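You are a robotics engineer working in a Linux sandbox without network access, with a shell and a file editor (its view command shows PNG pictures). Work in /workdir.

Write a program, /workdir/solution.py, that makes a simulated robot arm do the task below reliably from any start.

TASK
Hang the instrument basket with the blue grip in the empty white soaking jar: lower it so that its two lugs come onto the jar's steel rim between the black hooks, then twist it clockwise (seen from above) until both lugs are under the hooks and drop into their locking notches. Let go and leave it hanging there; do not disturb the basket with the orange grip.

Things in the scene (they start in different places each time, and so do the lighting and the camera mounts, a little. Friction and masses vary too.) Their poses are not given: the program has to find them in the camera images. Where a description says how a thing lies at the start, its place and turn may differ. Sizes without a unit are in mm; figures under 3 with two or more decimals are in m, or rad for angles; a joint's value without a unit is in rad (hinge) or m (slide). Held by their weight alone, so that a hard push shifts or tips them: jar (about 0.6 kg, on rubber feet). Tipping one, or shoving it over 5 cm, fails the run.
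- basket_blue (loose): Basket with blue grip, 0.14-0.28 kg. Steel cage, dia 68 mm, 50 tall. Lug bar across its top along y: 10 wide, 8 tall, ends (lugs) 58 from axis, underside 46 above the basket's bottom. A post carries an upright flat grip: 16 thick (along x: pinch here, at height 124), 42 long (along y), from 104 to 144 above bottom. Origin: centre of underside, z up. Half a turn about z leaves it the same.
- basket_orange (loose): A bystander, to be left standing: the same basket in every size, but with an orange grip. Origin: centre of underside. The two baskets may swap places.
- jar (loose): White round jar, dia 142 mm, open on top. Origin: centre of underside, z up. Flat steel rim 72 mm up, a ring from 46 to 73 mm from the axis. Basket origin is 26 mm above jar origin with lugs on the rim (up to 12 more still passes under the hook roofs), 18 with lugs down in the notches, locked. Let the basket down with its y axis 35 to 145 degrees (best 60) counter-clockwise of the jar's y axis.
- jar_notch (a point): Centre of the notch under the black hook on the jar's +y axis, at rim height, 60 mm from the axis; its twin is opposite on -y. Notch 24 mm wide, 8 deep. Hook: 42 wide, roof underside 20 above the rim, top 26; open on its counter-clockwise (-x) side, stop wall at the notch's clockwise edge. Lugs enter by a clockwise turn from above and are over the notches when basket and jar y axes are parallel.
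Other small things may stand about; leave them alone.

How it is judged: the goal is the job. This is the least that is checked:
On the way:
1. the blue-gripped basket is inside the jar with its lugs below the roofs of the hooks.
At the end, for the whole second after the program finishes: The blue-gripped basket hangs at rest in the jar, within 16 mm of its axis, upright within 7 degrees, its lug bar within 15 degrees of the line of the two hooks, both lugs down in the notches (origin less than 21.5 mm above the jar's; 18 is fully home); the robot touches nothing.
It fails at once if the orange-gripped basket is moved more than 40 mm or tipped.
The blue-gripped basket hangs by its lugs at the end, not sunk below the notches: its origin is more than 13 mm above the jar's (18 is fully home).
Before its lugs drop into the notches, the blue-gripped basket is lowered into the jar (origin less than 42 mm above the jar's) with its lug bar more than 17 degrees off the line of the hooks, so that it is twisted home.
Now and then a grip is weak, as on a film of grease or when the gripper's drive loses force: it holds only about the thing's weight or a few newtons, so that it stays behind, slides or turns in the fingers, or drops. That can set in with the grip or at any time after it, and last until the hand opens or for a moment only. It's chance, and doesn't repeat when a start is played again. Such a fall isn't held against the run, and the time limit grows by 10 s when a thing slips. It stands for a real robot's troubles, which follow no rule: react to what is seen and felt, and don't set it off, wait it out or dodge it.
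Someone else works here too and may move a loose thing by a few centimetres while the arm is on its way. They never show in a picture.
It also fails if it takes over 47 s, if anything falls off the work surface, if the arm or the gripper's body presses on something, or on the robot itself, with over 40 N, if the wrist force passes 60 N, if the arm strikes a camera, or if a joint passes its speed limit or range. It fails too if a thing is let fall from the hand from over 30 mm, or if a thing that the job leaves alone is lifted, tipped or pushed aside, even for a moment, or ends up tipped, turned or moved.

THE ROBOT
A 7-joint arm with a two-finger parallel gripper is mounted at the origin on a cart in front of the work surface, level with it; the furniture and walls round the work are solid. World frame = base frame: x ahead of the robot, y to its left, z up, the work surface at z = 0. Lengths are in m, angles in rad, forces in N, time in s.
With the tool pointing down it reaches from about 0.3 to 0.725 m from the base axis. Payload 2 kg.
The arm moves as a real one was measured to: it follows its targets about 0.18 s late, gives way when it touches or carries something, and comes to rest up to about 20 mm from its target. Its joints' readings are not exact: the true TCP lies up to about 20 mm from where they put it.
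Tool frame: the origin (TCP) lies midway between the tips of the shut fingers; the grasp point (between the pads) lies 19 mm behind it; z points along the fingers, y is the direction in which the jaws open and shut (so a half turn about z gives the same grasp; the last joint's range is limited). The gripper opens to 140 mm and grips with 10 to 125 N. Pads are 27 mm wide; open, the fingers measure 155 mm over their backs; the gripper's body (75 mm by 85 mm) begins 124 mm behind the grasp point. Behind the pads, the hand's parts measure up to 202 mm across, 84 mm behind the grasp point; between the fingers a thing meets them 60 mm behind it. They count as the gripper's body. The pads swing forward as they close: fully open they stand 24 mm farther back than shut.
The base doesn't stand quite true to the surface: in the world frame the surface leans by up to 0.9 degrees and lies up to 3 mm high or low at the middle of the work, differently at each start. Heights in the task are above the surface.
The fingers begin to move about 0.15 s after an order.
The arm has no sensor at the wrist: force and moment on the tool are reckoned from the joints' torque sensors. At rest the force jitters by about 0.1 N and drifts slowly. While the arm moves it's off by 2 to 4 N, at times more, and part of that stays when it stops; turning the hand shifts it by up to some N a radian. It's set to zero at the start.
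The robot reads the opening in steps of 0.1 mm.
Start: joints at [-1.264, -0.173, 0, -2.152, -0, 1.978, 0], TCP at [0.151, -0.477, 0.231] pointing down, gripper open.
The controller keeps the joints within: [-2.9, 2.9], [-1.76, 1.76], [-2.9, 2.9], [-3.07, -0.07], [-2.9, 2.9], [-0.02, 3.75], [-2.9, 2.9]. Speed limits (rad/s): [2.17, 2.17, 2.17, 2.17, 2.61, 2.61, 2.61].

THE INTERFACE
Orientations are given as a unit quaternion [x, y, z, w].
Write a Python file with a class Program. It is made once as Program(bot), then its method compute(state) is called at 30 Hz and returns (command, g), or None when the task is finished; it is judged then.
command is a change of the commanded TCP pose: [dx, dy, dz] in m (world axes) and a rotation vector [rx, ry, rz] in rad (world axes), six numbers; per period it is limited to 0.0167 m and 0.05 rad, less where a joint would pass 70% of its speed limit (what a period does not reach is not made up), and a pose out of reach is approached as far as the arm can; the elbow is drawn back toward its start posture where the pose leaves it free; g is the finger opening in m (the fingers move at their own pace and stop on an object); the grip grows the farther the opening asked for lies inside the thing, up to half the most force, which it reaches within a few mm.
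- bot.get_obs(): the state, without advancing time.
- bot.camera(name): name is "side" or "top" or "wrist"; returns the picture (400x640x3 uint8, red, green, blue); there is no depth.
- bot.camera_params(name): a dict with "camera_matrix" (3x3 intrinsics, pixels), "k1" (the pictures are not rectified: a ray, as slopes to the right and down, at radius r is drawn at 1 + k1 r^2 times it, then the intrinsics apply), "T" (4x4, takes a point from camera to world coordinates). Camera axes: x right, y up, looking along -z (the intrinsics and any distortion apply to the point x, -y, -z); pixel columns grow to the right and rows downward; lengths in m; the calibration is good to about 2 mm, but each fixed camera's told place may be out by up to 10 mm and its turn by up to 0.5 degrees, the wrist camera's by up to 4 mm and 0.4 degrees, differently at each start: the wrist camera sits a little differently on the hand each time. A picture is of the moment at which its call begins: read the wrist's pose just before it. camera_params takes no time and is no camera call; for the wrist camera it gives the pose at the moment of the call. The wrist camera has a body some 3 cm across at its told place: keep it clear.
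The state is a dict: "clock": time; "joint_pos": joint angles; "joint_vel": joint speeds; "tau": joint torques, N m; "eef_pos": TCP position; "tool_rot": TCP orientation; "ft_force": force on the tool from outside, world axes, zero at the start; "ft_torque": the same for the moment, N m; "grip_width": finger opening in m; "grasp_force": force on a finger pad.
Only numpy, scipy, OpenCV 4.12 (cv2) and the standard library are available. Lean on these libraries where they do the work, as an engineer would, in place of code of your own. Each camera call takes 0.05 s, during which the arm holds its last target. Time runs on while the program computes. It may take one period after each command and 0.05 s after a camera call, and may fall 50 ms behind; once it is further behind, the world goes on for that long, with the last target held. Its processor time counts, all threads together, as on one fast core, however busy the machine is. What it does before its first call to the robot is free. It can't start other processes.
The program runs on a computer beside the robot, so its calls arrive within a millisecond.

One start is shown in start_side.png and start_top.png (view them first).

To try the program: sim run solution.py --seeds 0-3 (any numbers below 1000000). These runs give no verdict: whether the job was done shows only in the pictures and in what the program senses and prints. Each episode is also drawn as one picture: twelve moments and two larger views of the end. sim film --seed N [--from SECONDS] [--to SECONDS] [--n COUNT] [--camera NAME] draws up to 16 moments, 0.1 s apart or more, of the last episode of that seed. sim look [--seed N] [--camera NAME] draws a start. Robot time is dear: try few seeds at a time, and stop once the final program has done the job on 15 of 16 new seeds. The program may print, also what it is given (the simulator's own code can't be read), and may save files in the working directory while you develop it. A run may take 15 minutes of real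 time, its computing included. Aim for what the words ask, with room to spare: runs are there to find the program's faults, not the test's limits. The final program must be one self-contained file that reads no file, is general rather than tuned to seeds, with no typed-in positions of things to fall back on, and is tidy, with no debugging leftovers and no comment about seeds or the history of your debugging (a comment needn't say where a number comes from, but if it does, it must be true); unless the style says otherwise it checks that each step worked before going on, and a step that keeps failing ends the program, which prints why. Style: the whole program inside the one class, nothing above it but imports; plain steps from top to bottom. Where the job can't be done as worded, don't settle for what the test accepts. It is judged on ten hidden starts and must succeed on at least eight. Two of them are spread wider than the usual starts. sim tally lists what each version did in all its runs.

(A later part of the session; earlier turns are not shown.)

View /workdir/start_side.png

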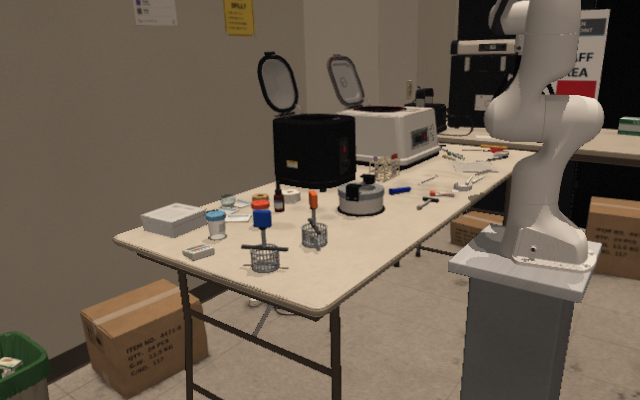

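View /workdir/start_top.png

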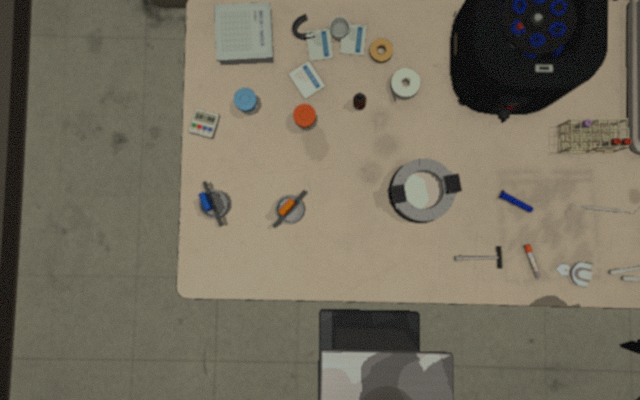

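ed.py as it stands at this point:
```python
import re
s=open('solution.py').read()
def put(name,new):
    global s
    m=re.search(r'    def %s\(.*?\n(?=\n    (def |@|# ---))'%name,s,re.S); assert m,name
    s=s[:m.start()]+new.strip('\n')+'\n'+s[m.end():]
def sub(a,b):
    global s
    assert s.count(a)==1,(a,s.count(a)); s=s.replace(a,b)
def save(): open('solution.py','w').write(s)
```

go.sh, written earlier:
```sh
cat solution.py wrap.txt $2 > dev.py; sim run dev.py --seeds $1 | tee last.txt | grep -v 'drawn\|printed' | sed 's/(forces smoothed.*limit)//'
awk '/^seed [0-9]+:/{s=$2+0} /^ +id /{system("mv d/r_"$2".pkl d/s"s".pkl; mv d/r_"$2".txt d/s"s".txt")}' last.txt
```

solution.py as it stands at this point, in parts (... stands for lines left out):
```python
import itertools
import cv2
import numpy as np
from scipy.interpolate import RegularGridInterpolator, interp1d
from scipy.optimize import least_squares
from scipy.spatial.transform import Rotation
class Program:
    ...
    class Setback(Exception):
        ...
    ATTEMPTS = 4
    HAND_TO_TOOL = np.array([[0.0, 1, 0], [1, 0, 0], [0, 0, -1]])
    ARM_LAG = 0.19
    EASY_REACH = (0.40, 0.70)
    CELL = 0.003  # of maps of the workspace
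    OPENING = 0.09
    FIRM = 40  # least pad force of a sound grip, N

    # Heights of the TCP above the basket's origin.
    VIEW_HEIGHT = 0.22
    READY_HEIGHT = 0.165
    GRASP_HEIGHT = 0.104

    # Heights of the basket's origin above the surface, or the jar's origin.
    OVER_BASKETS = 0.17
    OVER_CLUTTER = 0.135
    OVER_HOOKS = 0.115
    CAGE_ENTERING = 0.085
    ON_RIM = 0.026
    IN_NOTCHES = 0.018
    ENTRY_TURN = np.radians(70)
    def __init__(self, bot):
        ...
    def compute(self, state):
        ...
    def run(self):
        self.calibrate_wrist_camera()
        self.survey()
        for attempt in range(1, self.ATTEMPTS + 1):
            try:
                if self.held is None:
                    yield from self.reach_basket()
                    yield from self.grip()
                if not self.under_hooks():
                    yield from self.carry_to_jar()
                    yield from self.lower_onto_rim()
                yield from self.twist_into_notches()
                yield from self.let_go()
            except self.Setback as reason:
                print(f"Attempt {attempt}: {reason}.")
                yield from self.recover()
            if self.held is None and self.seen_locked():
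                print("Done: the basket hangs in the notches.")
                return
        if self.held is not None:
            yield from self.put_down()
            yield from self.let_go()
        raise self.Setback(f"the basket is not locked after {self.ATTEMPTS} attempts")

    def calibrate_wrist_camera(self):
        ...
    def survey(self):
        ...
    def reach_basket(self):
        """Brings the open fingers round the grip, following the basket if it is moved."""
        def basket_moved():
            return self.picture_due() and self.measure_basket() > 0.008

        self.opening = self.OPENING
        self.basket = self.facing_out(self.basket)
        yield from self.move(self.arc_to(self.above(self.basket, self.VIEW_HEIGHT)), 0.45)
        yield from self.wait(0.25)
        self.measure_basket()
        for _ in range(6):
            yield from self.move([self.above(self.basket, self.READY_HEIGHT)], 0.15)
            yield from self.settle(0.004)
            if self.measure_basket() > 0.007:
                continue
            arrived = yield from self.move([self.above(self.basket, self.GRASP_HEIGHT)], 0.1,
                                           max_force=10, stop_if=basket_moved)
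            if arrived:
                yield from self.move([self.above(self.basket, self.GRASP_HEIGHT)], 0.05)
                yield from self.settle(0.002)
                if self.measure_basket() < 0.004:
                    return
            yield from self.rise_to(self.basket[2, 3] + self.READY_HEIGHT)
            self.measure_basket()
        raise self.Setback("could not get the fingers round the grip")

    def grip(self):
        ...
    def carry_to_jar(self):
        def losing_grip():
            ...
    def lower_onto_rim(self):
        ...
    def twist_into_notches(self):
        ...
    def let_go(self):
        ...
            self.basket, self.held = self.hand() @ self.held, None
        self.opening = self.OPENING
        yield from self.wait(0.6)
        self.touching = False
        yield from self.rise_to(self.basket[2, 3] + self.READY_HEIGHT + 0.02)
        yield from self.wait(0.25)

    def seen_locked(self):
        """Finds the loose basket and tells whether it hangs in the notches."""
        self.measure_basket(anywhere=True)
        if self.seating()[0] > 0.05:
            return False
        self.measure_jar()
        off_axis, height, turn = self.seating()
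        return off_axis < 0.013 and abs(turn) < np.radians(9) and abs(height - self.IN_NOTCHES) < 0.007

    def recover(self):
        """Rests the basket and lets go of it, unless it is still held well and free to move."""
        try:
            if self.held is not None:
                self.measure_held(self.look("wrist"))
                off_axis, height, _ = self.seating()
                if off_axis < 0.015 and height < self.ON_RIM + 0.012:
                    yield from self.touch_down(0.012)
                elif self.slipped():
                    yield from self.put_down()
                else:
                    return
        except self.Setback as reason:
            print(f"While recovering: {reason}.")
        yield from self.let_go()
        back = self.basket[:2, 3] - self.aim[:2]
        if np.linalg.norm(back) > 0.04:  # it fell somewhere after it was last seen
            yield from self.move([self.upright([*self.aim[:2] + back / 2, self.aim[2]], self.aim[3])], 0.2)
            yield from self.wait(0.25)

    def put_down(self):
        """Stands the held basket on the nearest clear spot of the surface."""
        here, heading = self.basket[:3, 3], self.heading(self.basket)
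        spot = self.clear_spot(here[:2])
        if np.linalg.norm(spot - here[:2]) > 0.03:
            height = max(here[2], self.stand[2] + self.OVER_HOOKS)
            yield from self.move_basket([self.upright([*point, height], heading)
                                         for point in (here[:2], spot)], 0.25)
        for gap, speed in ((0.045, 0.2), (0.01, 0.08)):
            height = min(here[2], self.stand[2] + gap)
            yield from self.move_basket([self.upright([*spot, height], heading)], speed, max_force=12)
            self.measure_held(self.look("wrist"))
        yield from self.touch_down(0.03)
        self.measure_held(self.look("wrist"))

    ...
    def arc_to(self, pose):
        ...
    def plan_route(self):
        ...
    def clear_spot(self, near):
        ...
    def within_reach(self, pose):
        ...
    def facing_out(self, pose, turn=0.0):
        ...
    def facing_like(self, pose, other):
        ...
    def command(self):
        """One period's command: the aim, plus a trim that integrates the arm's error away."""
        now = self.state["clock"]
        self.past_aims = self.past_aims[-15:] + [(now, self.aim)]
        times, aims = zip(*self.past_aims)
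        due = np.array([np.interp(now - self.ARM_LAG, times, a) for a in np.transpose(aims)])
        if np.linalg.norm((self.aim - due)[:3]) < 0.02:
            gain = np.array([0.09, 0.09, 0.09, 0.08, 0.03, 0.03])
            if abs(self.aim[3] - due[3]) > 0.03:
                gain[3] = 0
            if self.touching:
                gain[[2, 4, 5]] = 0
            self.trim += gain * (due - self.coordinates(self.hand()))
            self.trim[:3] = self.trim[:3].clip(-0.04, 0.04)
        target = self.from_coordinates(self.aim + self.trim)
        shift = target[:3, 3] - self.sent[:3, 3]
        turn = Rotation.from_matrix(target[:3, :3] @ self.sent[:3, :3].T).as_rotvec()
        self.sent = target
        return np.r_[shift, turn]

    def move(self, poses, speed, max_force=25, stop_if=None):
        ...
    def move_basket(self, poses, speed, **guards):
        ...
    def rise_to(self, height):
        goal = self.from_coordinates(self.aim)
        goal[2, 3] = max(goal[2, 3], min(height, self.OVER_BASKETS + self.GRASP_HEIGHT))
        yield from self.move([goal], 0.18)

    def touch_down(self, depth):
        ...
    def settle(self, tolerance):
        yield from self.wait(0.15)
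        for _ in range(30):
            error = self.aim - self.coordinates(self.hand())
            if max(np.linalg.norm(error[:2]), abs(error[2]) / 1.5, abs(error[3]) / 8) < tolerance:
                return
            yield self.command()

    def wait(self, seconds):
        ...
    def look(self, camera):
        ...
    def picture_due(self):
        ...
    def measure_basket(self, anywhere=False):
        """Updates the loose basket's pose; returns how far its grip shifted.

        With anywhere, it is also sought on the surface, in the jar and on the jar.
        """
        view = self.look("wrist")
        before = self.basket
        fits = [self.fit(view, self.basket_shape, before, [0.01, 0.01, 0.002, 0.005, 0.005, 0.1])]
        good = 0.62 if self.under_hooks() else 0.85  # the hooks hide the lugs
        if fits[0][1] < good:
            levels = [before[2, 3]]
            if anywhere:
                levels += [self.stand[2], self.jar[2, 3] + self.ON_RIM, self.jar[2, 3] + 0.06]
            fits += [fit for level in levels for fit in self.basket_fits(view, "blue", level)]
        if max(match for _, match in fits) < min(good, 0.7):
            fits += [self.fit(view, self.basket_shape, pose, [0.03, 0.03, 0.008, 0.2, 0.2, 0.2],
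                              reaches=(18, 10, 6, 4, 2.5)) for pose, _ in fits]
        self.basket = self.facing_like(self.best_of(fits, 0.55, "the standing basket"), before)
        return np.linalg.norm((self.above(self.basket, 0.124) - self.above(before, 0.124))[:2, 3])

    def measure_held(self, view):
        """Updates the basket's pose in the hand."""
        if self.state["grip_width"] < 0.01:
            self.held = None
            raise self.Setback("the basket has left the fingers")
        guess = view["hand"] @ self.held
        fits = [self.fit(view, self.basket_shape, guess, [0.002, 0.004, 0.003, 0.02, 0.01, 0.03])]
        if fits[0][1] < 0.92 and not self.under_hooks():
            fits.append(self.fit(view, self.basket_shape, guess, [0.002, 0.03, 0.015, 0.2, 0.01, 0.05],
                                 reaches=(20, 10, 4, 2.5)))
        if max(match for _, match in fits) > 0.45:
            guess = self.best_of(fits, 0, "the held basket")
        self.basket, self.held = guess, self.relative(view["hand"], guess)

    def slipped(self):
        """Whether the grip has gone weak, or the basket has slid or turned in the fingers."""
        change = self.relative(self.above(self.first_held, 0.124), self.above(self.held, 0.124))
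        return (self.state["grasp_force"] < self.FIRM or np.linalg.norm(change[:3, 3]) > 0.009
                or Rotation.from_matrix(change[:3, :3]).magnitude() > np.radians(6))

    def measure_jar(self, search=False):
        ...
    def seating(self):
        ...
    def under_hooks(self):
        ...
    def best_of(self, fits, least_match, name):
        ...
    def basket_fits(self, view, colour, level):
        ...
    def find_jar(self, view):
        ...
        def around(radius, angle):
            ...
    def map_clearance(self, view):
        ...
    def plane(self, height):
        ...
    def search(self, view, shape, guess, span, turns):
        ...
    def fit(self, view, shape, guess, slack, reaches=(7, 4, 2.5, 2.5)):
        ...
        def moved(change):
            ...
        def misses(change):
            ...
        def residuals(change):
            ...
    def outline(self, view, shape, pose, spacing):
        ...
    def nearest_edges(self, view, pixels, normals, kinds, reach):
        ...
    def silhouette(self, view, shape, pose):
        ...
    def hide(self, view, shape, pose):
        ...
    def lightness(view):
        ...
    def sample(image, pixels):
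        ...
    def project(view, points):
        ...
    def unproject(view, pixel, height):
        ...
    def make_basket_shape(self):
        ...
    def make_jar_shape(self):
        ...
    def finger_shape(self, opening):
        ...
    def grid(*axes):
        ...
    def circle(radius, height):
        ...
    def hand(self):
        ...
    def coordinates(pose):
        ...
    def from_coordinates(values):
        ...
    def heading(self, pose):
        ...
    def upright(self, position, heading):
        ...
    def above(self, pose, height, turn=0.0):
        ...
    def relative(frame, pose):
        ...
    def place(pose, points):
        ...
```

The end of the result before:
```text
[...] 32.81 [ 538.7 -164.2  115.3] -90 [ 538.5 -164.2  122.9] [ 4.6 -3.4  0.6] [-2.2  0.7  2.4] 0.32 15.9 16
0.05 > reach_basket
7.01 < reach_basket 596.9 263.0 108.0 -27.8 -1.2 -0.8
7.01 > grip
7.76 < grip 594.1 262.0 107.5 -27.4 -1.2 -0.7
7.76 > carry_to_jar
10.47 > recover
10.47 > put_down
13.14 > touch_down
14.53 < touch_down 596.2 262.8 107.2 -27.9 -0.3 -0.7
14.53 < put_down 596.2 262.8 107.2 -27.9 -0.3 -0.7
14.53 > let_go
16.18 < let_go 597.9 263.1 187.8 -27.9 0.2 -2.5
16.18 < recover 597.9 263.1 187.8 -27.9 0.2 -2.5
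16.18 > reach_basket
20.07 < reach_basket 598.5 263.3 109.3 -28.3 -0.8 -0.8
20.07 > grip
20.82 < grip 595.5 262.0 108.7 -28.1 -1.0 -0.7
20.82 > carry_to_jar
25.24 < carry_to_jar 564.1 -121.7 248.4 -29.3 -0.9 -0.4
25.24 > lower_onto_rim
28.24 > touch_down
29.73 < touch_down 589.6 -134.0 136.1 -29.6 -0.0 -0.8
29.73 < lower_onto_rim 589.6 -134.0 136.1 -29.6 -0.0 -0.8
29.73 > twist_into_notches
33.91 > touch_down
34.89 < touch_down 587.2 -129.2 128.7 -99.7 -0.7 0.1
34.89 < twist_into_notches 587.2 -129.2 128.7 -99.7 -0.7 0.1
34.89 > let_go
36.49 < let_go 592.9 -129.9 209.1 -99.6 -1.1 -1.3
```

```bash
cd /workdir; python3 - <<'E'
from ed import *
sub("""            if max(np.linalg.norm(error[:2]), abs(error[2]) / 1.5, abs(error[3]) / 8) < tolerance:
""","""            vertical = 0 if self.touching else abs(error[2])
            if max(np.linalg.norm(error[:2]), vertical / 2, abs(error[3]) / 8) < tolerance:
""")
sub("""        yield from self.move(self.arc_to(self.above(self.basket, self.VIEW_HEIGHT)), 0.45)
        yield from self.wait(0.25)
        self.measure_basket()
""","""        if np.linalg.norm(self.basket[:2, 3] - self.aim[:2]) > 0.04:
            yield from self.move(self.arc_to(self.above(self.basket, self.VIEW_HEIGHT)), 0.45)
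            yield from self.wait(0.25)
            self.measure_basket()
""")
sub("""        spot = self.clear_spot(here[:2])
""","""        if here[2] - self.stand[2] < 0.008:
            return
        spot = self.clear_spot(here[:2])
""")
save()
E
sed -i "s/if k not in('colour',)})/if k not in('colour','hidden','image')}|{'jpg':cv2.imencode('.jpg',v['image'],[1,97])[1]})/" wrap.txt; rm -f d/r_*; sed -i 's/\.0175/.023/; s/\.0157/.0174/' inj.txt; for i in 20 22 24 26; do bash go.sh $i inj.txt; grep drawn last.txt; done
```

```text
seed 20: ran (33.85 s, 0.62 s of it while the program computed)
  peaks : {'wrist_N': 6.48, 'joint_speed': 0.45}; upsets: ['basket_blue was moved 26 mm at 2.4 s']
    inject drop_carry 9.57
    Attempt 1: the basket slipped or caught on something on the way.
    While recovering: the basket has left the fingers.
    Done: the basket hangs in the notches.
    id 319560 seat 3.4 19.9 1.0 t 32.4
1 run
seed 20 drawn, picture: /workdir/pics/film_30_20.png
seed 22: ran (32.55 s, 0.83 s of it while the program computed)
  peaks : {'wrist_N': 5.56, 'joint_speed': 0.43}
    inject drop_jar 12.18
    Attempt 1: the basket has left the fingers.
    Done: the basket hangs in the notches.
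    id 462605 seat 2.3 18.3 0.0 t 31.1
1 run
seed 22 drawn, picture: /workdir/pics/film_31_22.png
seed 24: ran (24.86 s, 0.41 s of it while the program computed)
  peaks : {'wrist_N': 5.11, 'joint_speed': 0.42}; upsets: ['basket_blue was moved 35 mm at 2.9 s']
    inject weak_rim 16.27
    Done: the basket hangs in the notches.
    id 216133 seat 3.0 16.2 0.4 t 23.4
1 run
seed 24 drawn, picture: /workdir/pics/film_32_24.png
seed 26: ran (24.63 s, 0.4 s of it while the program computed)
  peaks : {'wrist_N': 4.9, 'joint_speed': 0.41}
    inject weak_twist 18.32
    Done: the basket hangs in the notches.
    id 166398 seat 0.9 17.6 -0.1 t 23.1
1 run
seed 26 drawn, picture: /workdir/pics/film_33_26.png
```

```bash
cd /workdir; for i in 20 22; do echo == $i; grep -B3 -A26 '> recover' d/s$i.txt|grep -v seat; done; grep '>' d/s22.txt; sim film --seed 20 --from 9.6 --to 14.1 --n 16 --camera wrist | tee f.txt; cp $(grep -o '/workdir/pics/.*png' f.txt) m.png
```

View /workdir/m.png

```text
== 20
9.57   fit 19 blue 0.75 555.9 68.8 145.9 -28.7 -0.6 -0.5 | rel 0.0 1.3 17.0 89.5 -1.4 0.1 w 14.4 gf 62
9.79 > recover
9.79   fit 20 blue 0.78 542.5 18.6 147.0 -24.7 -0.4 0.2 | rel 0.3 1.4 17.0 89.5 -1.7 0.2 w 16.6 gf 7
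9.79   fit 20 blue 0.70 520.8 28.3 140.0 -24.1 4.8 12.7 | rel -0.3 6.3 6.4 89.7 -15.2 -0.1 w 16.6 gf 7
9.79 > put_down
11.61 > let_go
13.56 < let_go 555.2 120.8 275.3 -24.4 -0.5 -2.8
14.29 < recover 551.6 61.9 273.3 -25.4 -0.8 -0.7
14.29   fit 22 blue 0.09 543.3 23.3 146.8 -20.3 -0.4 0.2 | rel 37.4 9.1 -3.0 95.2 -1.0 -0.0 w 90.0 gf 0
14.29   fit 22 blue 0.16 583.8 34.9 136.7 144.1 -0.0 0.1 | rel 10.3 40.6 -13.4 -100.5 -1.0 0.4 w 90.0 gf 0
14.29   fit 22 blue 0.87 644.7 3.1 1.3 124.6 -0.6 -1.2 | rel 11.9 104.0 -150.0 240.0 0.4 0.4 w 90.0 gf 0
14.29   fit 22 blue 0.07 514.9 -239.3 -0.8 27.0 -0.0 0.0 | rel 286.4 93.7 -154.0 142.4 -1.0 0.4 w 90.0 gf 0
14.29   fit 22 blue 0.88 644.4 3.0 3.8 124.6 -0.9 -1.6 | rel 11.9 102.7 -147.4 240.0 0.9 0.3 w 90.0 gf 0
14.29   fit 22 blue 0.09 520.1 -211.7 28.4 53.6 0.0 0.0 | rel 259.6 87.1 -124.4 169.0 -1.0 0.5 w 90.0 gf 0
14.29   fit 22 blue 0.87 643.9 3.2 5.4 124.7 -1.0 -1.7 | rel 11.9 101.9 -145.8 240.1 1.0 0.3 w 90.0 gf 0
14.29   fit 22 blue 0.09 514.1 -188.9 53.8 39.2 -0.0 -0.1 | rel 241.9 72.1 -98.7 154.6 -0.9 0.5 w 90.0 gf 0
14.29 > reach_basket
15.53   fit 23 blue 0.78 640.7 4.0 5.6 -55.7 -1.4 -1.5 | rel -11.7 0.2 -91.8 88.0 0.5 0.9 w 90.0 gf 0
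15.53   fit 23 blue 0.79 640.4 4.2 6.2 124.3 -1.4 -1.4 | rel -11.6 0.2 -91.2 268.0 0.4 0.8 w 90.0 gf 0
16.82   fit 24 blue 0.84 640.0 6.4 8.0 -55.3 -1.4 -1.6 | rel 2.7 -3.3 -34.4 90.6 0.5 0.7 w 90.0 gf 0
16.82   fit 24 blue 0.79 639.9 6.5 7.9 124.7 -1.4 -1.6 | rel 2.6 -3.3 -34.4 -89.4 0.5 0.7 w 90.0 gf 0
17.07   fit 25 blue 0.86 640.1 6.2 7.7 -55.4 -1.4 -1.8 | rel 0.5 -1.8 -39.6 90.5 0.5 0.5 w 90.0 gf 0
== 22
12.18   fit 26 blue 0.99 491.0 -75.6 113.8 -10.9 0.4 0.8 | rel 0.0 -1.1 17.4 90.0 -0.8 0.4 w 14.5 gf 61
12.18   fit 26 jar 0.80 493.6 -75.3 -0.7 -79.9 -0.1 0.6 | rel -2.0 -0.1 -221.0 -339.0 -0.5 -0.0 w 14.5 gf 61
12.96 > recover
12.96 > let_go
14.64 < let_go 500.7 -76.6 276.4 -9.8 -1.1 -1.7
14.64 < recover 500.7 -76.6 276.4 -9.8 -1.1 -1.7
14.64   fit 28 blue 0.28 490.5 -74.6 113.5 -9.6 0.0 0.8 | rel -0.9 -10.0 -38.6 -269.8 -2.6 0.6 w 90.0 gf 0
14.64   fit 28 blue 0.47 475.5 -73.6 72.5 170.1 -1.6 -0.1 | rel -3.0 -28.6 -79.1 -90.1 -1.6 -0.8 w 90.0 gf 0
14.64   fit 28 blue 0.07 479.4 -212.0 101.3 24.2 -0.2 0.2 | rel 136.0 0.7 -52.9 124.1 -2.0 0.6 w 90.0 gf 0
14.64   fit 28 blue 0.95 495.4 -78.1 24.6 170.1 -2.8 0.2 | rel -5.3 -9.9 -127.7 -90.0 -1.5 -2.1 w 90.0 gf 0
14.64   fit 28 blue 0.06 505.4 -270.3 -0.1 -190.1 -0.0 -0.0 | rel 188.1 32.5 -156.1 -90.3 -1.9 0.7 w 90.0 gf 0
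14.64   fit 28 blue 0.96 495.4 -78.1 26.3 170.1 -2.9 -0.0 | rel -5.3 -10.2 -125.9 -90.1 -1.4 -2.1 w 90.0 gf 0
14.64   fit 28 blue 0.05 492.7 -258.8 23.7 32.3 -0.0 0.0 | rel 179.2 18.9 -131.8 132.1 -1.9 0.7 w 90.0 gf 0
14.64   fit 28 blue 0.97 495.5 -78.1 27.7 170.1 -2.9 -0.2 | rel -5.2 -10.5 -124.5 -90.0 -1.2 -2.0 w 90.0 gf 0
14.64   fit 28 blue 0.06 491.3 -233.1 57.2 27.8 -0.1 -0.0 | rel 154.3 14.1 -97.8 127.6 -1.8 0.6 w 90.0 gf 0
14.88   fit 29 jar 0.87 494.2 -77.0 0.1 -80.3 -0.3 0.3 | rel -2.5 -11.6 -275.8 19.5 -1.8 0.5 w 90.0 gf 0
14.88 > reach_basket
16.19   fit 30 blue 0.95 495.6 -74.8 27.9 -10.1 -1.2 -0.3 | rel 1.0 4.1 -38.6 89.3 0.5 1.2 w 90.0 gf 0
16.44   fit 31 blue 0.96 495.5 -74.8 28.3 -9.8 -1.5 -0.3 | rel -0.7 2.3 -38.4 89.9 0.3 0.9 w 90.0 gf 0
16.69   fit 32 blue 0.95 495.6 -74.0 28.1 -10.0 -0.4 -0.4 | rel 1.0 -0.7 -35.2 89.9 -0.0 2.1 w 90.0 gf 0
16.94   fit 33 blue 0.95 495.5 -73.7 28.0 -9.8 -0.9 -0.4 | rel -1.4 -3.0 -17.9 -269.7 0.0 1.4 w 90.0 gf 0
17.19   fit 34 blue 0.93 495.7 -73.1 29.1 -9.7 -0.8 -0.7 | rel -2.6 -2.5 6.0 -269.5 0.4 1.6 w 90.0 gf 0
0.05 > reach_basket
6.66 > grip
7.41 > carry_to_jar
11.32 > lower_onto_rim
12.96 > recover
12.96 > let_go
14.88 > reach_basket
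18.66 > grip
19.41 > carry_to_jar
21.14 > lower_onto_rim
24.13 > touch_down
25.42 > twist_into_notches
28.63 > touch_down
29.45 > let_go
picture: /workdir/pics/part_0_20.png
```

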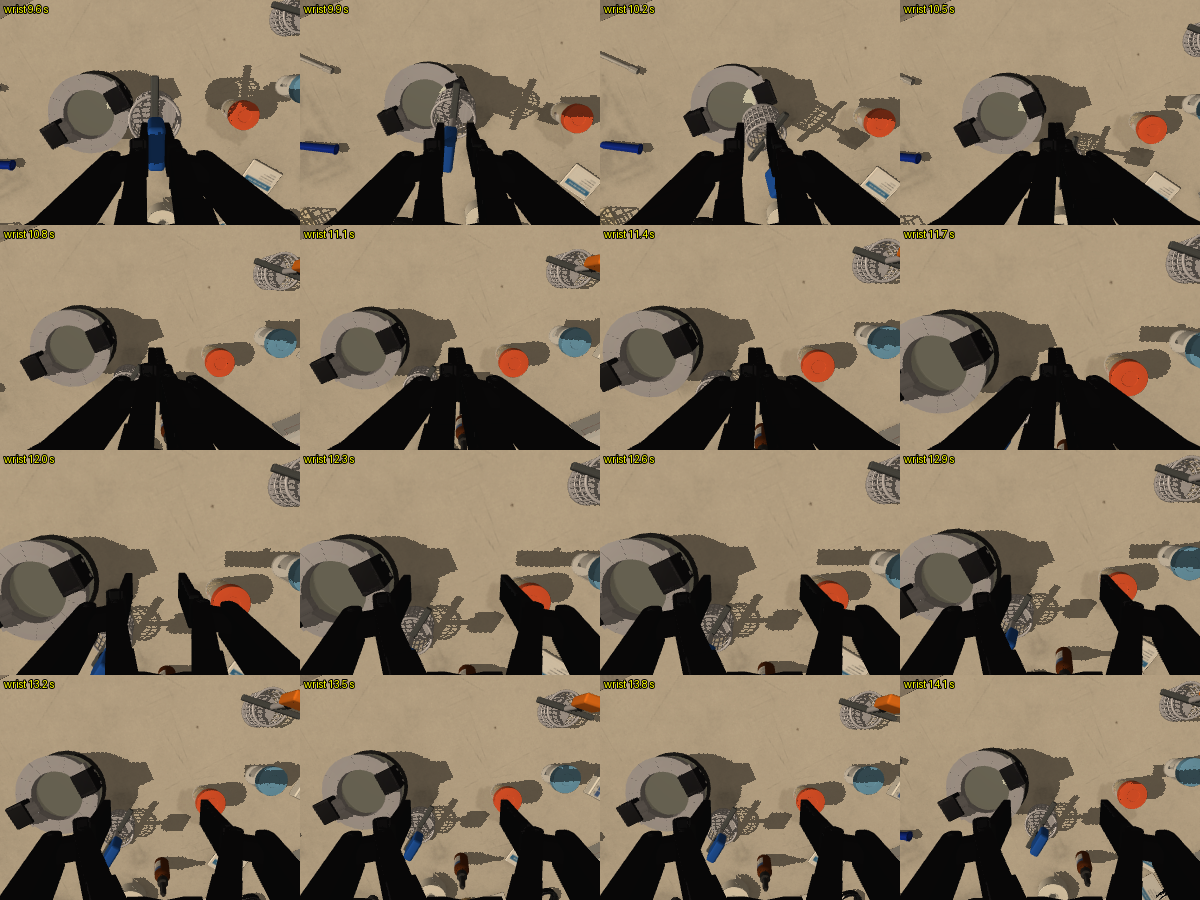

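```bash
cd /workdir; python3 - <<'E'
from ed import *
sub('''        back = self.basket[:2, 3] - self.aim[:2]
        if np.linalg.norm(back) > 0.04:  # it fell somewhere after it was last seen
            yield from self.move([self.upright([*self.aim[:2] + back / 2, self.aim[2]], self.aim[3])], 0.2)
            yield from self.wait(0.25)
''','')
sub('''            if self.held is None and self.seen_locked():
                print("Done: the basket hangs in the notches.")
                return
''','''            if self.held is None:
                yield from self.find_loose_basket()
                if self.seen_locked():
                    print("Done: the basket hangs in the notches.")
                    return
''')
sub('''    def seen_locked(self):
        """Finds the loose basket and tells whether it hangs in the notches."""
        self.measure_basket(anywhere=True)
''','''    def find_loose_basket(self):
        """Looks for the basket under the hand, and turns the hand if the fingers may hide it."""
        headings = np.arctan2(self.aim[1], self.aim[0]) + np.radians([-120, 0, 120])
        for heading in sorted(headings, key=lambda other: abs(other - self.aim[3]))[1:]:
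            try:
                self.measure_basket(anywhere=True)
                return
            except self.Setback:
                pose = self.upright([*self.aim[:2], self.TOP_HEIGHT], heading)
                yield from self.rise_to(self.TOP_HEIGHT)
                yield from self.move([self.within_reach(pose)], 0.2)
                yield from self.wait(0.25)
        self.measure_basket(anywhere=True)

    def seen_locked(self):
''')
sub("min(height, self.OVER_BASKETS + self.GRASP_HEIGHT)","min(height, self.TOP_HEIGHT)")
sub("    VIEW_HEIGHT = 0.22\n","    TOP_HEIGHT = 0.27\n    VIEW_HEIGHT = 0.22\n")
sub('''        if self.state["grip_width"] < 0.01:
            self.held = None
            raise self.Setback("the basket has left the fingers")
''','''        self.check_not_dropped()
''')
sub('''        now = self.state["clock"]
''','''        self.check_not_dropped()
        now = self.state["clock"]
''')
sub('''    def slipped(self):''','''    def check_not_dropped(self):
        if self.held is not None and self.state["grip_width"] < 0.01:
            self.held = None
            raise self.Setback("the basket has left the fingers")

    def slipped(self):''')
sub('0.55, "the standing basket")','0.55, "an upright blue-gripped basket")')
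sub('''        self.basket = self.facing_like(self.best_of(fits, 0.55, "an upright blue-gripped basket"), before)
''','''        pose = self.best_of(fits, 0.55, "an upright blue-gripped basket")
        self.basket = self.facing_like(pose, before)
''')
save()
E
sed -i "s/346120:'weak_carry'/346120:'drop_carry',132644:'drop_carry'/" inj.txt; for i in 20 23 25; do bash go.sh $i inj.txt; grep drawn last.txt; done; sed -n 1,260p solution.py
```

```text
seed 20: ran (34.13 s, 0.62 s of it while the program computed)
  peaks : {'wrist_N': 6.94, 'joint_speed': 0.51}; upsets: ['basket_blue was moved 26 mm at 2.4 s']
    inject drop_carry 12.58
    Attempt 1: the basket slipped or caught on something on the way.
    While recovering: the basket has left the fingers.
    Done: the basket hangs in the notches.
    id 319560 seat 3.8 19.5 1.1 t 32.6
1 run
seed 20 drawn, picture: /workdir/pics/film_34_20.png
seed 23: ran (34.21 s, 0.51 s of it while the program computed)
  peaks : {'wrist_N': 6.35, 'joint_speed': 0.42}; upsets: ['basket_blue was moved 27 mm at 3.2 s']
    inject drop_carry 10.49
    Attempt 1: the basket slipped or caught on something on the way.
    While recovering: the basket has left the fingers.
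    Done: the basket hangs in the notches.
    id 132644 seat 3.0 17.8 -0.3 t 32.7
1 run
seed 23 drawn, picture: /workdir/pics/film_35_23.png
seed 25: ran (22.41 s, 1.01 s of it while the program computed)
  peaks : {'wrist_N': 4.62, 'joint_speed': 0.45}
    inject drop_carry 10.31
    Attempt 1: the basket slipped or caught on something on the way.
    While recovering: the basket has left the fingers.
    Stopped: an upright blue-gripped basket is not seen.
    id 346120 seat 265.9 147.9 71.1 t 20.7
1 run
seed 25 drawn, picture: /workdir/pics/film_36_25.png
import itertools

import cv2
import numpy as np
from scipy.interpolate import RegularGridInterpolator, interp1d
from scipy.optimize import least_squares
from scipy.spatial.transform import Rotation


class Program:
    """Hangs the blue-gripped basket in the soaking jar and twists it into the notches.

    The top camera gives rough places. The wrist camera then measures each thing relative to
    the hand, by fitting its outline to the picture, so that the arm's own errors drop out.

    Poses are 4x4 matrices. A heading is the direction of a pose's y axis, seen from above. The
    hand's frame lies at the TCP and has the axes of a held basket: z up, jaws along x.
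    Steps are generators that yield one command a period and raise Setback when a check fails.
    """

    class Setback(Exception):
        """A step did not work."""

    ATTEMPTS = 4
    HAND_TO_TOOL = np.array([[0.0, 1, 0], [1, 0, 0], [0, 0, -1]])
    ARM_LAG = 0.19
    EASY_REACH = (0.40, 0.70)
    CELL = 0.003  # of maps of the workspace
    OPENING = 0.09
    FIRM = 40  # least pad force of a sound grip, N

    # Heights of the TCP above the basket's origin.
    TOP_HEIGHT = 0.27
    VIEW_HEIGHT = 0.22
    READY_HEIGHT = 0.165
    GRASP_HEIGHT = 0.104

    # Heights of the basket's origin above the surface, or the jar's origin.
    OVER_BASKETS = 0.17
    OVER_CLUTTER = 0.135
    OVER_HOOKS = 0.115
    CAGE_ENTERING = 0.085
    ON_RIM = 0.026
    IN_NOTCHES = 0.018

    ENTRY_TURN = np.radians(70)

    def __init__(self, bot):
        cv2.setNumThreads(1)
        self.bot = bot
        self.basket_shape = self.make_basket_shape()
        self.jar_shape = self.make_jar_shape()
        self.state = bot.get_obs()
        self.aim = self.coordinates(self.hand())
        self.past_aims = [(self.state["clock"], self.aim)]
        self.trim = np.zeros(6)
        self.sent = self.hand()
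        self.touching = False
        self.opening = self.state["grip_width"]
        self.mount_error = np.zeros(3)
        self.last_look = self.state["clock"]
        self.basket = self.jar = self.bystander = None
        self.clearance = None  # of a point on the surface, from the nearest thing or edge
        self.stand = None  # where the basket last stood on the surface
        self.held = None  # the basket's pose in the hand's frame, while it is gripped
        self.first_held = None  # the same, as it was when the fingers closed
        self.steps = self.run()

    def compute(self, state):
        self.state = state
        try:
            return next(self.steps), self.opening
        except StopIteration:
            return None
        except self.Setback as reason:
            print(f"Stopped: {reason}.")
            return None

    # ---------------------------------------------------------------- the job

    def run(self):
        self.calibrate_wrist_camera()
        self.survey()
        for attempt in range(1, self.ATTEMPTS + 1):
            try:
                if self.held is None:
                    yield from self.reach_basket()
                    yield from self.grip()
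                if not self.under_hooks():
                    yield from self.carry_to_jar()
                    yield from self.lower_onto_rim()
                yield from self.twist_into_notches()
                yield from self.let_go()
            except self.Setback as reason:
                print(f"Attempt {attempt}: {reason}.")
                yield from self.recover()
            if self.held is None:
                yield from self.find_loose_basket()
                if self.seen_locked():
                    print("Done: the basket hangs in the notches.")
                    return
        if self.held is not None:
            yield from self.put_down()
            yield from self.let_go()
        raise self.Setback(f"the basket is not locked after {self.ATTEMPTS} attempts")

    def calibrate_wrist_camera(self):
        """Finds how far the camera sits from its told place, from where it sees the pads."""
        view = self.look("wrist")
        view["hidden"][:] = 0
        fingers = self.finger_shape(self.state["grip_width"])
        seen, match = self.fit(view, fingers, view["hand"], [0.003, 0.003, 0.0005] + [1e-4] * 3,
                               reaches=(12, 7, 4, 2.5))
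        if match > 0.4:
            self.mount_error = self.relative(view["hand"], seen)[:3, 3].clip(-0.005, 0.005)

    def survey(self):
        view = self.look("top")
        self.jar = self.find_jar(view)
        self.basket = self.best_of(self.basket_fits(view, "blue", 0), 0.5, "the blue-gripped basket")
        self.bystander = self.best_of(self.basket_fits(view, "orange", 0), 0.3, "the other basket")
        self.stand = self.basket[:3, 3]
        self.clearance = self.map_clearance(view)

    def reach_basket(self):
        """Brings the open fingers round the grip, following the basket if it is moved."""
        def basket_moved():
            return self.picture_due() and self.measure_basket() > 0.008

        self.opening = self.OPENING
        self.basket = self.facing_out(self.basket)
        if np.linalg.norm(self.basket[:2, 3] - self.aim[:2]) > 0.04:
            yield from self.move(self.arc_to(self.above(self.basket, self.VIEW_HEIGHT)), 0.45)
            yield from self.wait(0.25)
            self.measure_basket()
        for _ in range(6):
            yield from self.move([self.above(self.basket, self.READY_HEIGHT)], 0.15)
            yield from self.settle(0.004)
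            if self.measure_basket() > 0.007:
                continue
            arrived = yield from self.move([self.above(self.basket, self.GRASP_HEIGHT)], 0.1,
                                           max_force=10, stop_if=basket_moved)
            if arrived:
                yield from self.move([self.above(self.basket, self.GRASP_HEIGHT)], 0.05)
                yield from self.settle(0.002)
                if self.measure_basket() < 0.004:
                    return
            yield from self.rise_to(self.basket[2, 3] + self.READY_HEIGHT)
            self.measure_basket()
        raise self.Setback("could not get the fingers round the grip")

    def grip(self):
        self.opening = 0.0
        yield from self.wait(0.7)
        if not 0.012 < self.state["grip_width"] < 0.02 or self.state["grasp_force"] < self.FIRM:
            raise self.Setback("the fingers did not close firmly on the grip")
        if self.seating()[0] > 0.1:
            self.stand = self.basket[:3, 3]
        self.held = self.relative(self.hand(), self.basket)
        self.measure_held(self.look("wrist"))
        self.first_held = self.held

    def carry_to_jar(self):
        def losing_grip():
            if self.picture_due():
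                self.measure_held(self.look("wrist"))
            return self.slipped() and self.seating()[0] > 0.05

        self.jar = self.facing_out(self.jar, self.ENTRY_TURN / 2)
        route = self.plan_route()
        halfway_up = self.basket.copy()
        halfway_up[2, 3] = (self.basket[2, 3] + route[0][2, 3]) / 2
        for path, speed in (([halfway_up, route[0]], 0.18), (route[1:], 0.3)):
            if not (yield from self.move_basket(path, speed, stop_if=losing_grip)):
                raise self.Setback("the basket slipped or caught on something on the way")
        yield from self.wait(0.25)

    def lower_onto_rim(self):
        self.measure_jar(search=True)
        for height in (self.OVER_HOOKS, self.CAGE_ENTERING, self.ON_RIM + 0.014):
            for _ in range(4):
                goal = self.above(self.jar, height, self.ENTRY_TURN)
                if not (yield from self.move_basket([goal], 0.09, max_force=10)):
                    raise self.Setback("the basket met something above the rim")
                yield from self.settle(0.004)
                self.measure_jar()
                if self.seating()[0] < 0.007:
                    break
            else:
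                raise self.Setback("the basket does not line up with the jar")
        felt = yield from self.touch_down(0.035)
        self.measure_jar()
        if not felt or abs(self.seating()[1] - self.ON_RIM) > 0.012:
            raise self.Setback("the lugs were not felt on the rim")

    def twist_into_notches(self):
        self.touching = True
        self.jar = self.facing_like(self.jar, self.basket)
        rim_level = self.hand()[2, 3]
        for turn in (min(self.seating()[2], np.radians(30)), 0.0, 0.0):
            goal = self.above(self.jar, self.ON_RIM, turn) @ np.linalg.inv(self.held)
            goal[2, 3] = self.aim[2]
            if not (yield from self.move([goal], 0.04, max_force=15)):
                raise self.Setback("the twist is blocked")
            if turn == 0:
                yield from self.settle(0.002)
            self.measure_jar()
        felt = yield from self.touch_down(0.028)
        if not felt or rim_level - self.hand()[2, 3] < 0.005:
            raise self.Setback("the lugs were not felt to drop into the notches")

    def let_go(self):
        if self.held is not None:
            self.basket, self.held = self.hand() @ self.held, None
        self.opening = self.OPENING
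        yield from self.wait(0.6)
        self.touching = False
        yield from self.rise_to(self.basket[2, 3] + self.READY_HEIGHT + 0.02)
        yield from self.wait(0.25)

    def find_loose_basket(self):
        """Looks for the basket under the hand, and turns the hand if the fingers may hide it."""
        headings = np.arctan2(self.aim[1], self.aim[0]) + np.radians([-120, 0, 120])
        for heading in sorted(headings, key=lambda other: abs(other - self.aim[3]))[1:]:
            try:
                self.measure_basket(anywhere=True)
                return
            except self.Setback:
                pose = self.upright([*self.aim[:2], self.TOP_HEIGHT], heading)
                yield from self.rise_to(self.TOP_HEIGHT)
                yield from self.move([self.within_reach(pose)], 0.2)
                yield from self.wait(0.25)
        self.measure_basket(anywhere=True)

    def seen_locked(self):
        if self.seating()[0] > 0.05:
            return False
        self.measure_jar()
        off_axis, height, turn = self.seating()
        return off_axis < 0.013 and abs(turn) < np.radians(9) and abs(height - self.IN_NOTCHES) < 0.007

    def recover(self):
        """Rests the basket and lets go of it, unless it is still held well and free to move."""
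        try:
            if self.held is not None:
                self.measure_held(self.look("wrist"))
                off_axis, height, _ = self.seating()
                if off_axis < 0.015 and height < self.ON_RIM + 0.012:
                    yield from self.touch_down(0.012)
                elif self.slipped():
                    yield from self.put_down()
                else:
                    return
        except self.Setback as reason:
            print(f"While recovering: {reason}.")
        yield from self.let_go()

    def put_down(self):
        """Stands the held basket on the nearest clear spot of the surface."""
        here, heading = self.basket[:3, 3], self.heading(self.basket)
```

View /workdir/pics/film_36_25.png

```bash
cd /workdir; sed -n '/> reach/,/> grip/p' d/s20.txt | grep -v seat | head -32
```

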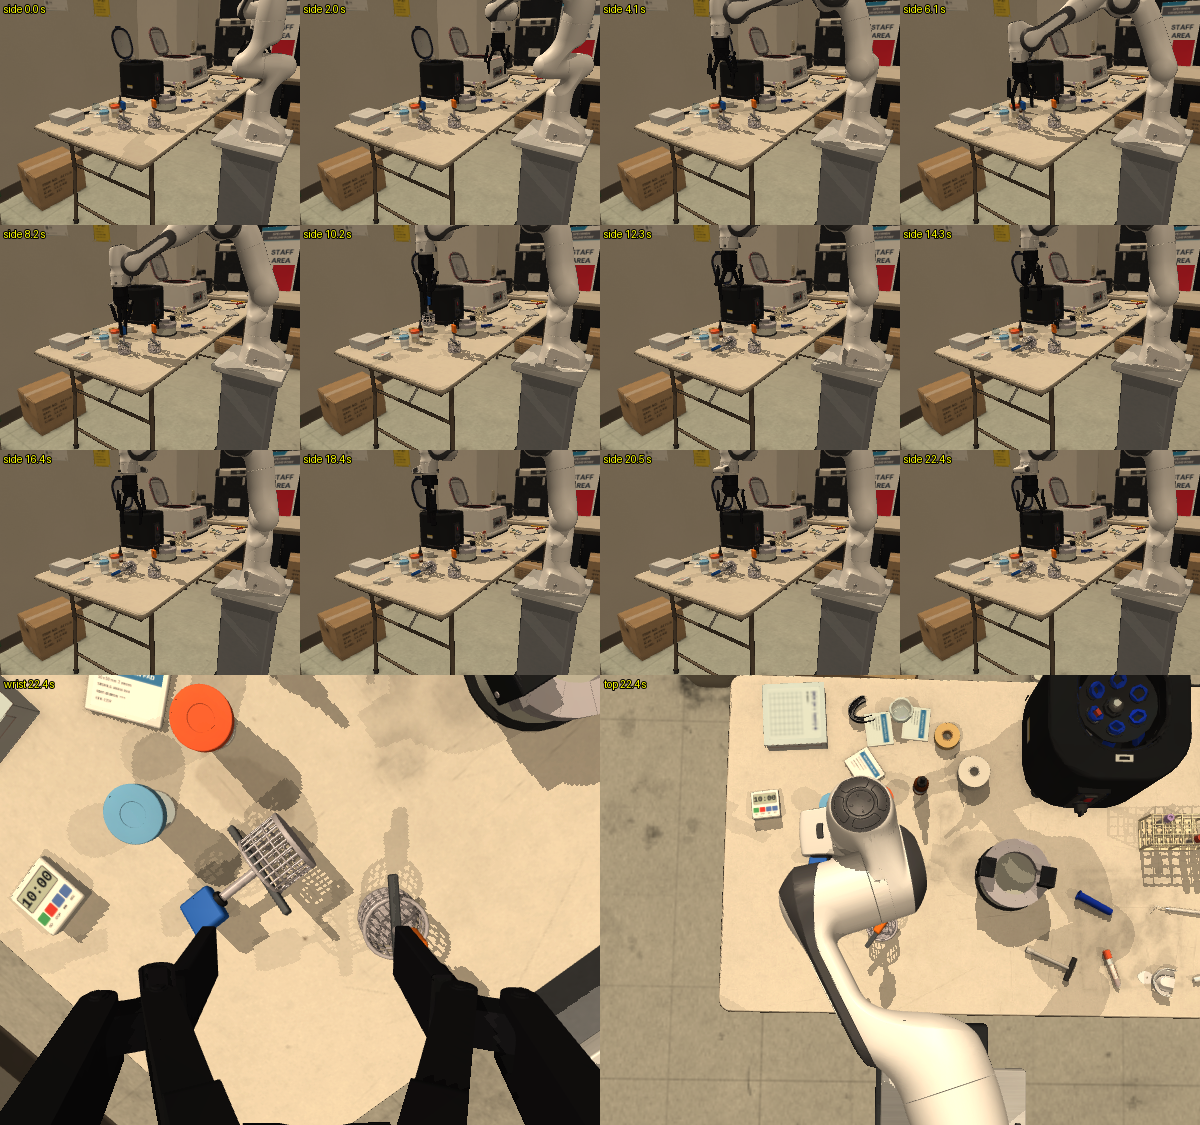

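```text
0.05 > reach_basket
3.24   fit 2 blue 0.10 558.2 104.3 -1.3 -34.4 -0.1 -0.1 | rel 3.0 -1.7 -94.0 89.5 -0.2 -0.5 w 90.0 gf 0
3.24   fit 2 blue 0.85 554.2 115.7 3.0 144.5 -1.3 -1.6 | rel -4.6 -15.5 -89.7 -91.6 1.7 -0.7 w 90.0 gf 0
3.24   fit 2 blue 0.32 507.4 -197.2 -1.1 90.9 0.0 -0.0 | rel 281.5 124.7 -92.1 -145.1 -0.4 -0.5 w 90.0 gf 0
4.06   fit 3 blue 0.90 554.3 117.3 4.3 -35.4 -1.3 -1.9 | rel 1.3 0.2 -43.0 89.9 1.5 0.5 w 90.0 gf 0
4.31   fit 4 blue 0.78 554.1 118.0 4.0 -35.3 -1.1 -1.9 | rel -0.7 0.3 -36.0 90.2 1.2 0.8 w 90.0 gf 0
4.31   fit 4 blue 0.79 554.0 118.1 4.0 144.8 -1.0 -1.9 | rel -0.7 0.3 -35.9 270.3 1.1 0.8 w 90.0 gf 0
4.56   fit 5 blue 0.82 554.0 118.1 4.2 -35.3 -1.2 -1.9 | rel -1.7 -2.6 -31.7 -269.7 0.9 0.5 w 90.0 gf 0
4.56   fit 5 blue 0.81 553.8 118.1 3.9 144.7 -1.1 -1.8 | rel -1.7 -2.4 -31.9 -89.7 0.7 0.5 w 90.0 gf 0
4.81   fit 6 blue 0.75 554.2 118.9 4.4 -34.9 -1.0 -2.1 | rel -2.5 -2.2 -18.0 -269.4 0.5 0.7 w 90.0 gf 0
4.81   fit 6 blue 0.81 553.0 117.4 4.1 143.7 -1.7 -1.5 | rel -2.8 -2.0 -18.3 -90.8 0.4 -0.3 w 90.0 gf 0
5.06   fit 7 blue 0.73 552.1 117.0 3.5 -37.1 -2.1 -1.1 | rel -2.5 -1.0 2.3 -271.6 0.1 -0.9 w 90.0 gf 0
5.06   fit 7 blue 0.71 551.4 117.4 1.2 142.9 -1.7 -0.4 | rel -2.6 -0.1 0.1 -91.6 -0.7 -1.0 w 90.0 gf 0
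5.31   fit 8 blue 0.70 551.5 117.5 3.7 -37.2 -2.1 -0.9 | rel -1.9 -1.2 19.7 -271.7 0.1 -1.0 w 90.0 gf 0
5.31   fit 8 blue 0.69 551.0 117.8 2.0 142.7 -1.8 -0.4 | rel -2.0 -0.4 18.1 -91.8 -0.6 -1.0 w 90.0 gf 0
5.99   fit 9 blue 0.69 552.7 119.3 4.4 -35.6 -1.5 -1.5 | rel 1.0 -0.2 24.5 91.6 -0.4 0.3 w 90.0 gf 0
5.99   fit 9 blue 0.69 552.9 120.1 3.7 144.6 -0.8 -1.7 | rel 1.6 0.2 23.8 -88.1 -0.7 0.9 w 90.0 gf 0
5.99   fit 9 blue 0.83 554.0 118.7 12.6 -35.4 -2.8 -3.9 | rel 1.5 -4.1 32.5 91.8 2.3 0.7 w 90.0 gf 0
5.99   fit 9 blue 0.83 554.0 118.7 12.5 144.6 -2.8 -3.9 | rel 1.5 -4.1 32.5 -88.2 2.3 0.7 w 90.0 gf 0
6.77   fit 10 blue 0.81 555.4 117.2 13.8 -35.5 -2.8 -3.7 | rel 2.2 -13.3 -21.3 92.1 1.1 1.3 w 90.0 gf 0
6.77   fit 10 blue 0.80 554.0 118.5 3.8 144.5 -1.0 -1.8 | rel 2.3 -10.2 -31.3 -87.8 -1.5 1.5 w 90.0 gf 0
7.22   fit 11 blue 0.79 555.6 117.2 14.5 -35.7 -2.7 -3.8 | rel 2.1 0.1 -44.4 90.9 0.6 1.3 w 90.0 gf 0
7.22   fit 11 blue 0.83 554.6 117.8 4.5 144.3 -1.2 -1.8 | rel 1.9 3.8 -54.4 -89.1 -2.0 1.2 w 90.0 gf 0
7.22   fit 11 blue 0.00 514.8 -158.3 13.8 132.0 0.0 0.0 | rel 247.0 141.7 -59.9 -101.3 -4.2 1.2 w 90.0 gf 0
7.47   fit 12 blue 0.90 554.9 118.1 5.2 -35.5 -1.2 -2.0 | rel -2.5 10.0 -52.3 90.7 -2.0 1.5 w 90.0 gf 0
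7.72   fit 13 blue 0.89 555.5 118.3 7.9 -35.2 -1.6 -2.8 | rel -6.2 4.8 -43.6 90.8 -1.3 1.4 w 90.0 gf 0
7.97   fit 14 blue 0.77 554.9 116.6 6.1 -36.5 -2.3 -2.3 | rel -7.3 2.7 -32.3 89.2 -1.2 0.3 w 90.0 gf 0
7.97   fit 14 blue 0.75 552.6 117.5 0.1 143.0 -1.3 -0.3 | rel -7.7 4.7 -38.3 268.8 -3.4 -0.1 w 90.0 gf 0
8.22   fit 15 blue 0.73 553.5 116.5 5.7 -37.3 -2.5 -1.8 | rel -4.3 0.7 -9.5 88.3 -0.8 -0.3 w 90.0 gf 0
8.22   fit 15 blue 0.76 552.1 117.7 1.8 142.7 -1.6 -0.5 | rel -4.6 2.2 -13.4 268.4 -2.4 -0.3 w 90.0 gf 0
8.47   fit 16 blue 0.64 552.2 116.4 4.7 -37.6 -2.6 -1.3 | rel -1.6 -0.9 11.8 -272.0 -0.3 -0.7 w 90.0 gf 0
8.47   fit 16 blue 0.69 552.9 119.9 3.3 144.8 -1.1 -1.3 | rel -2.1 -0.2 10.4 -89.6 -1.3 0.5 w 90.0 gf 0
```

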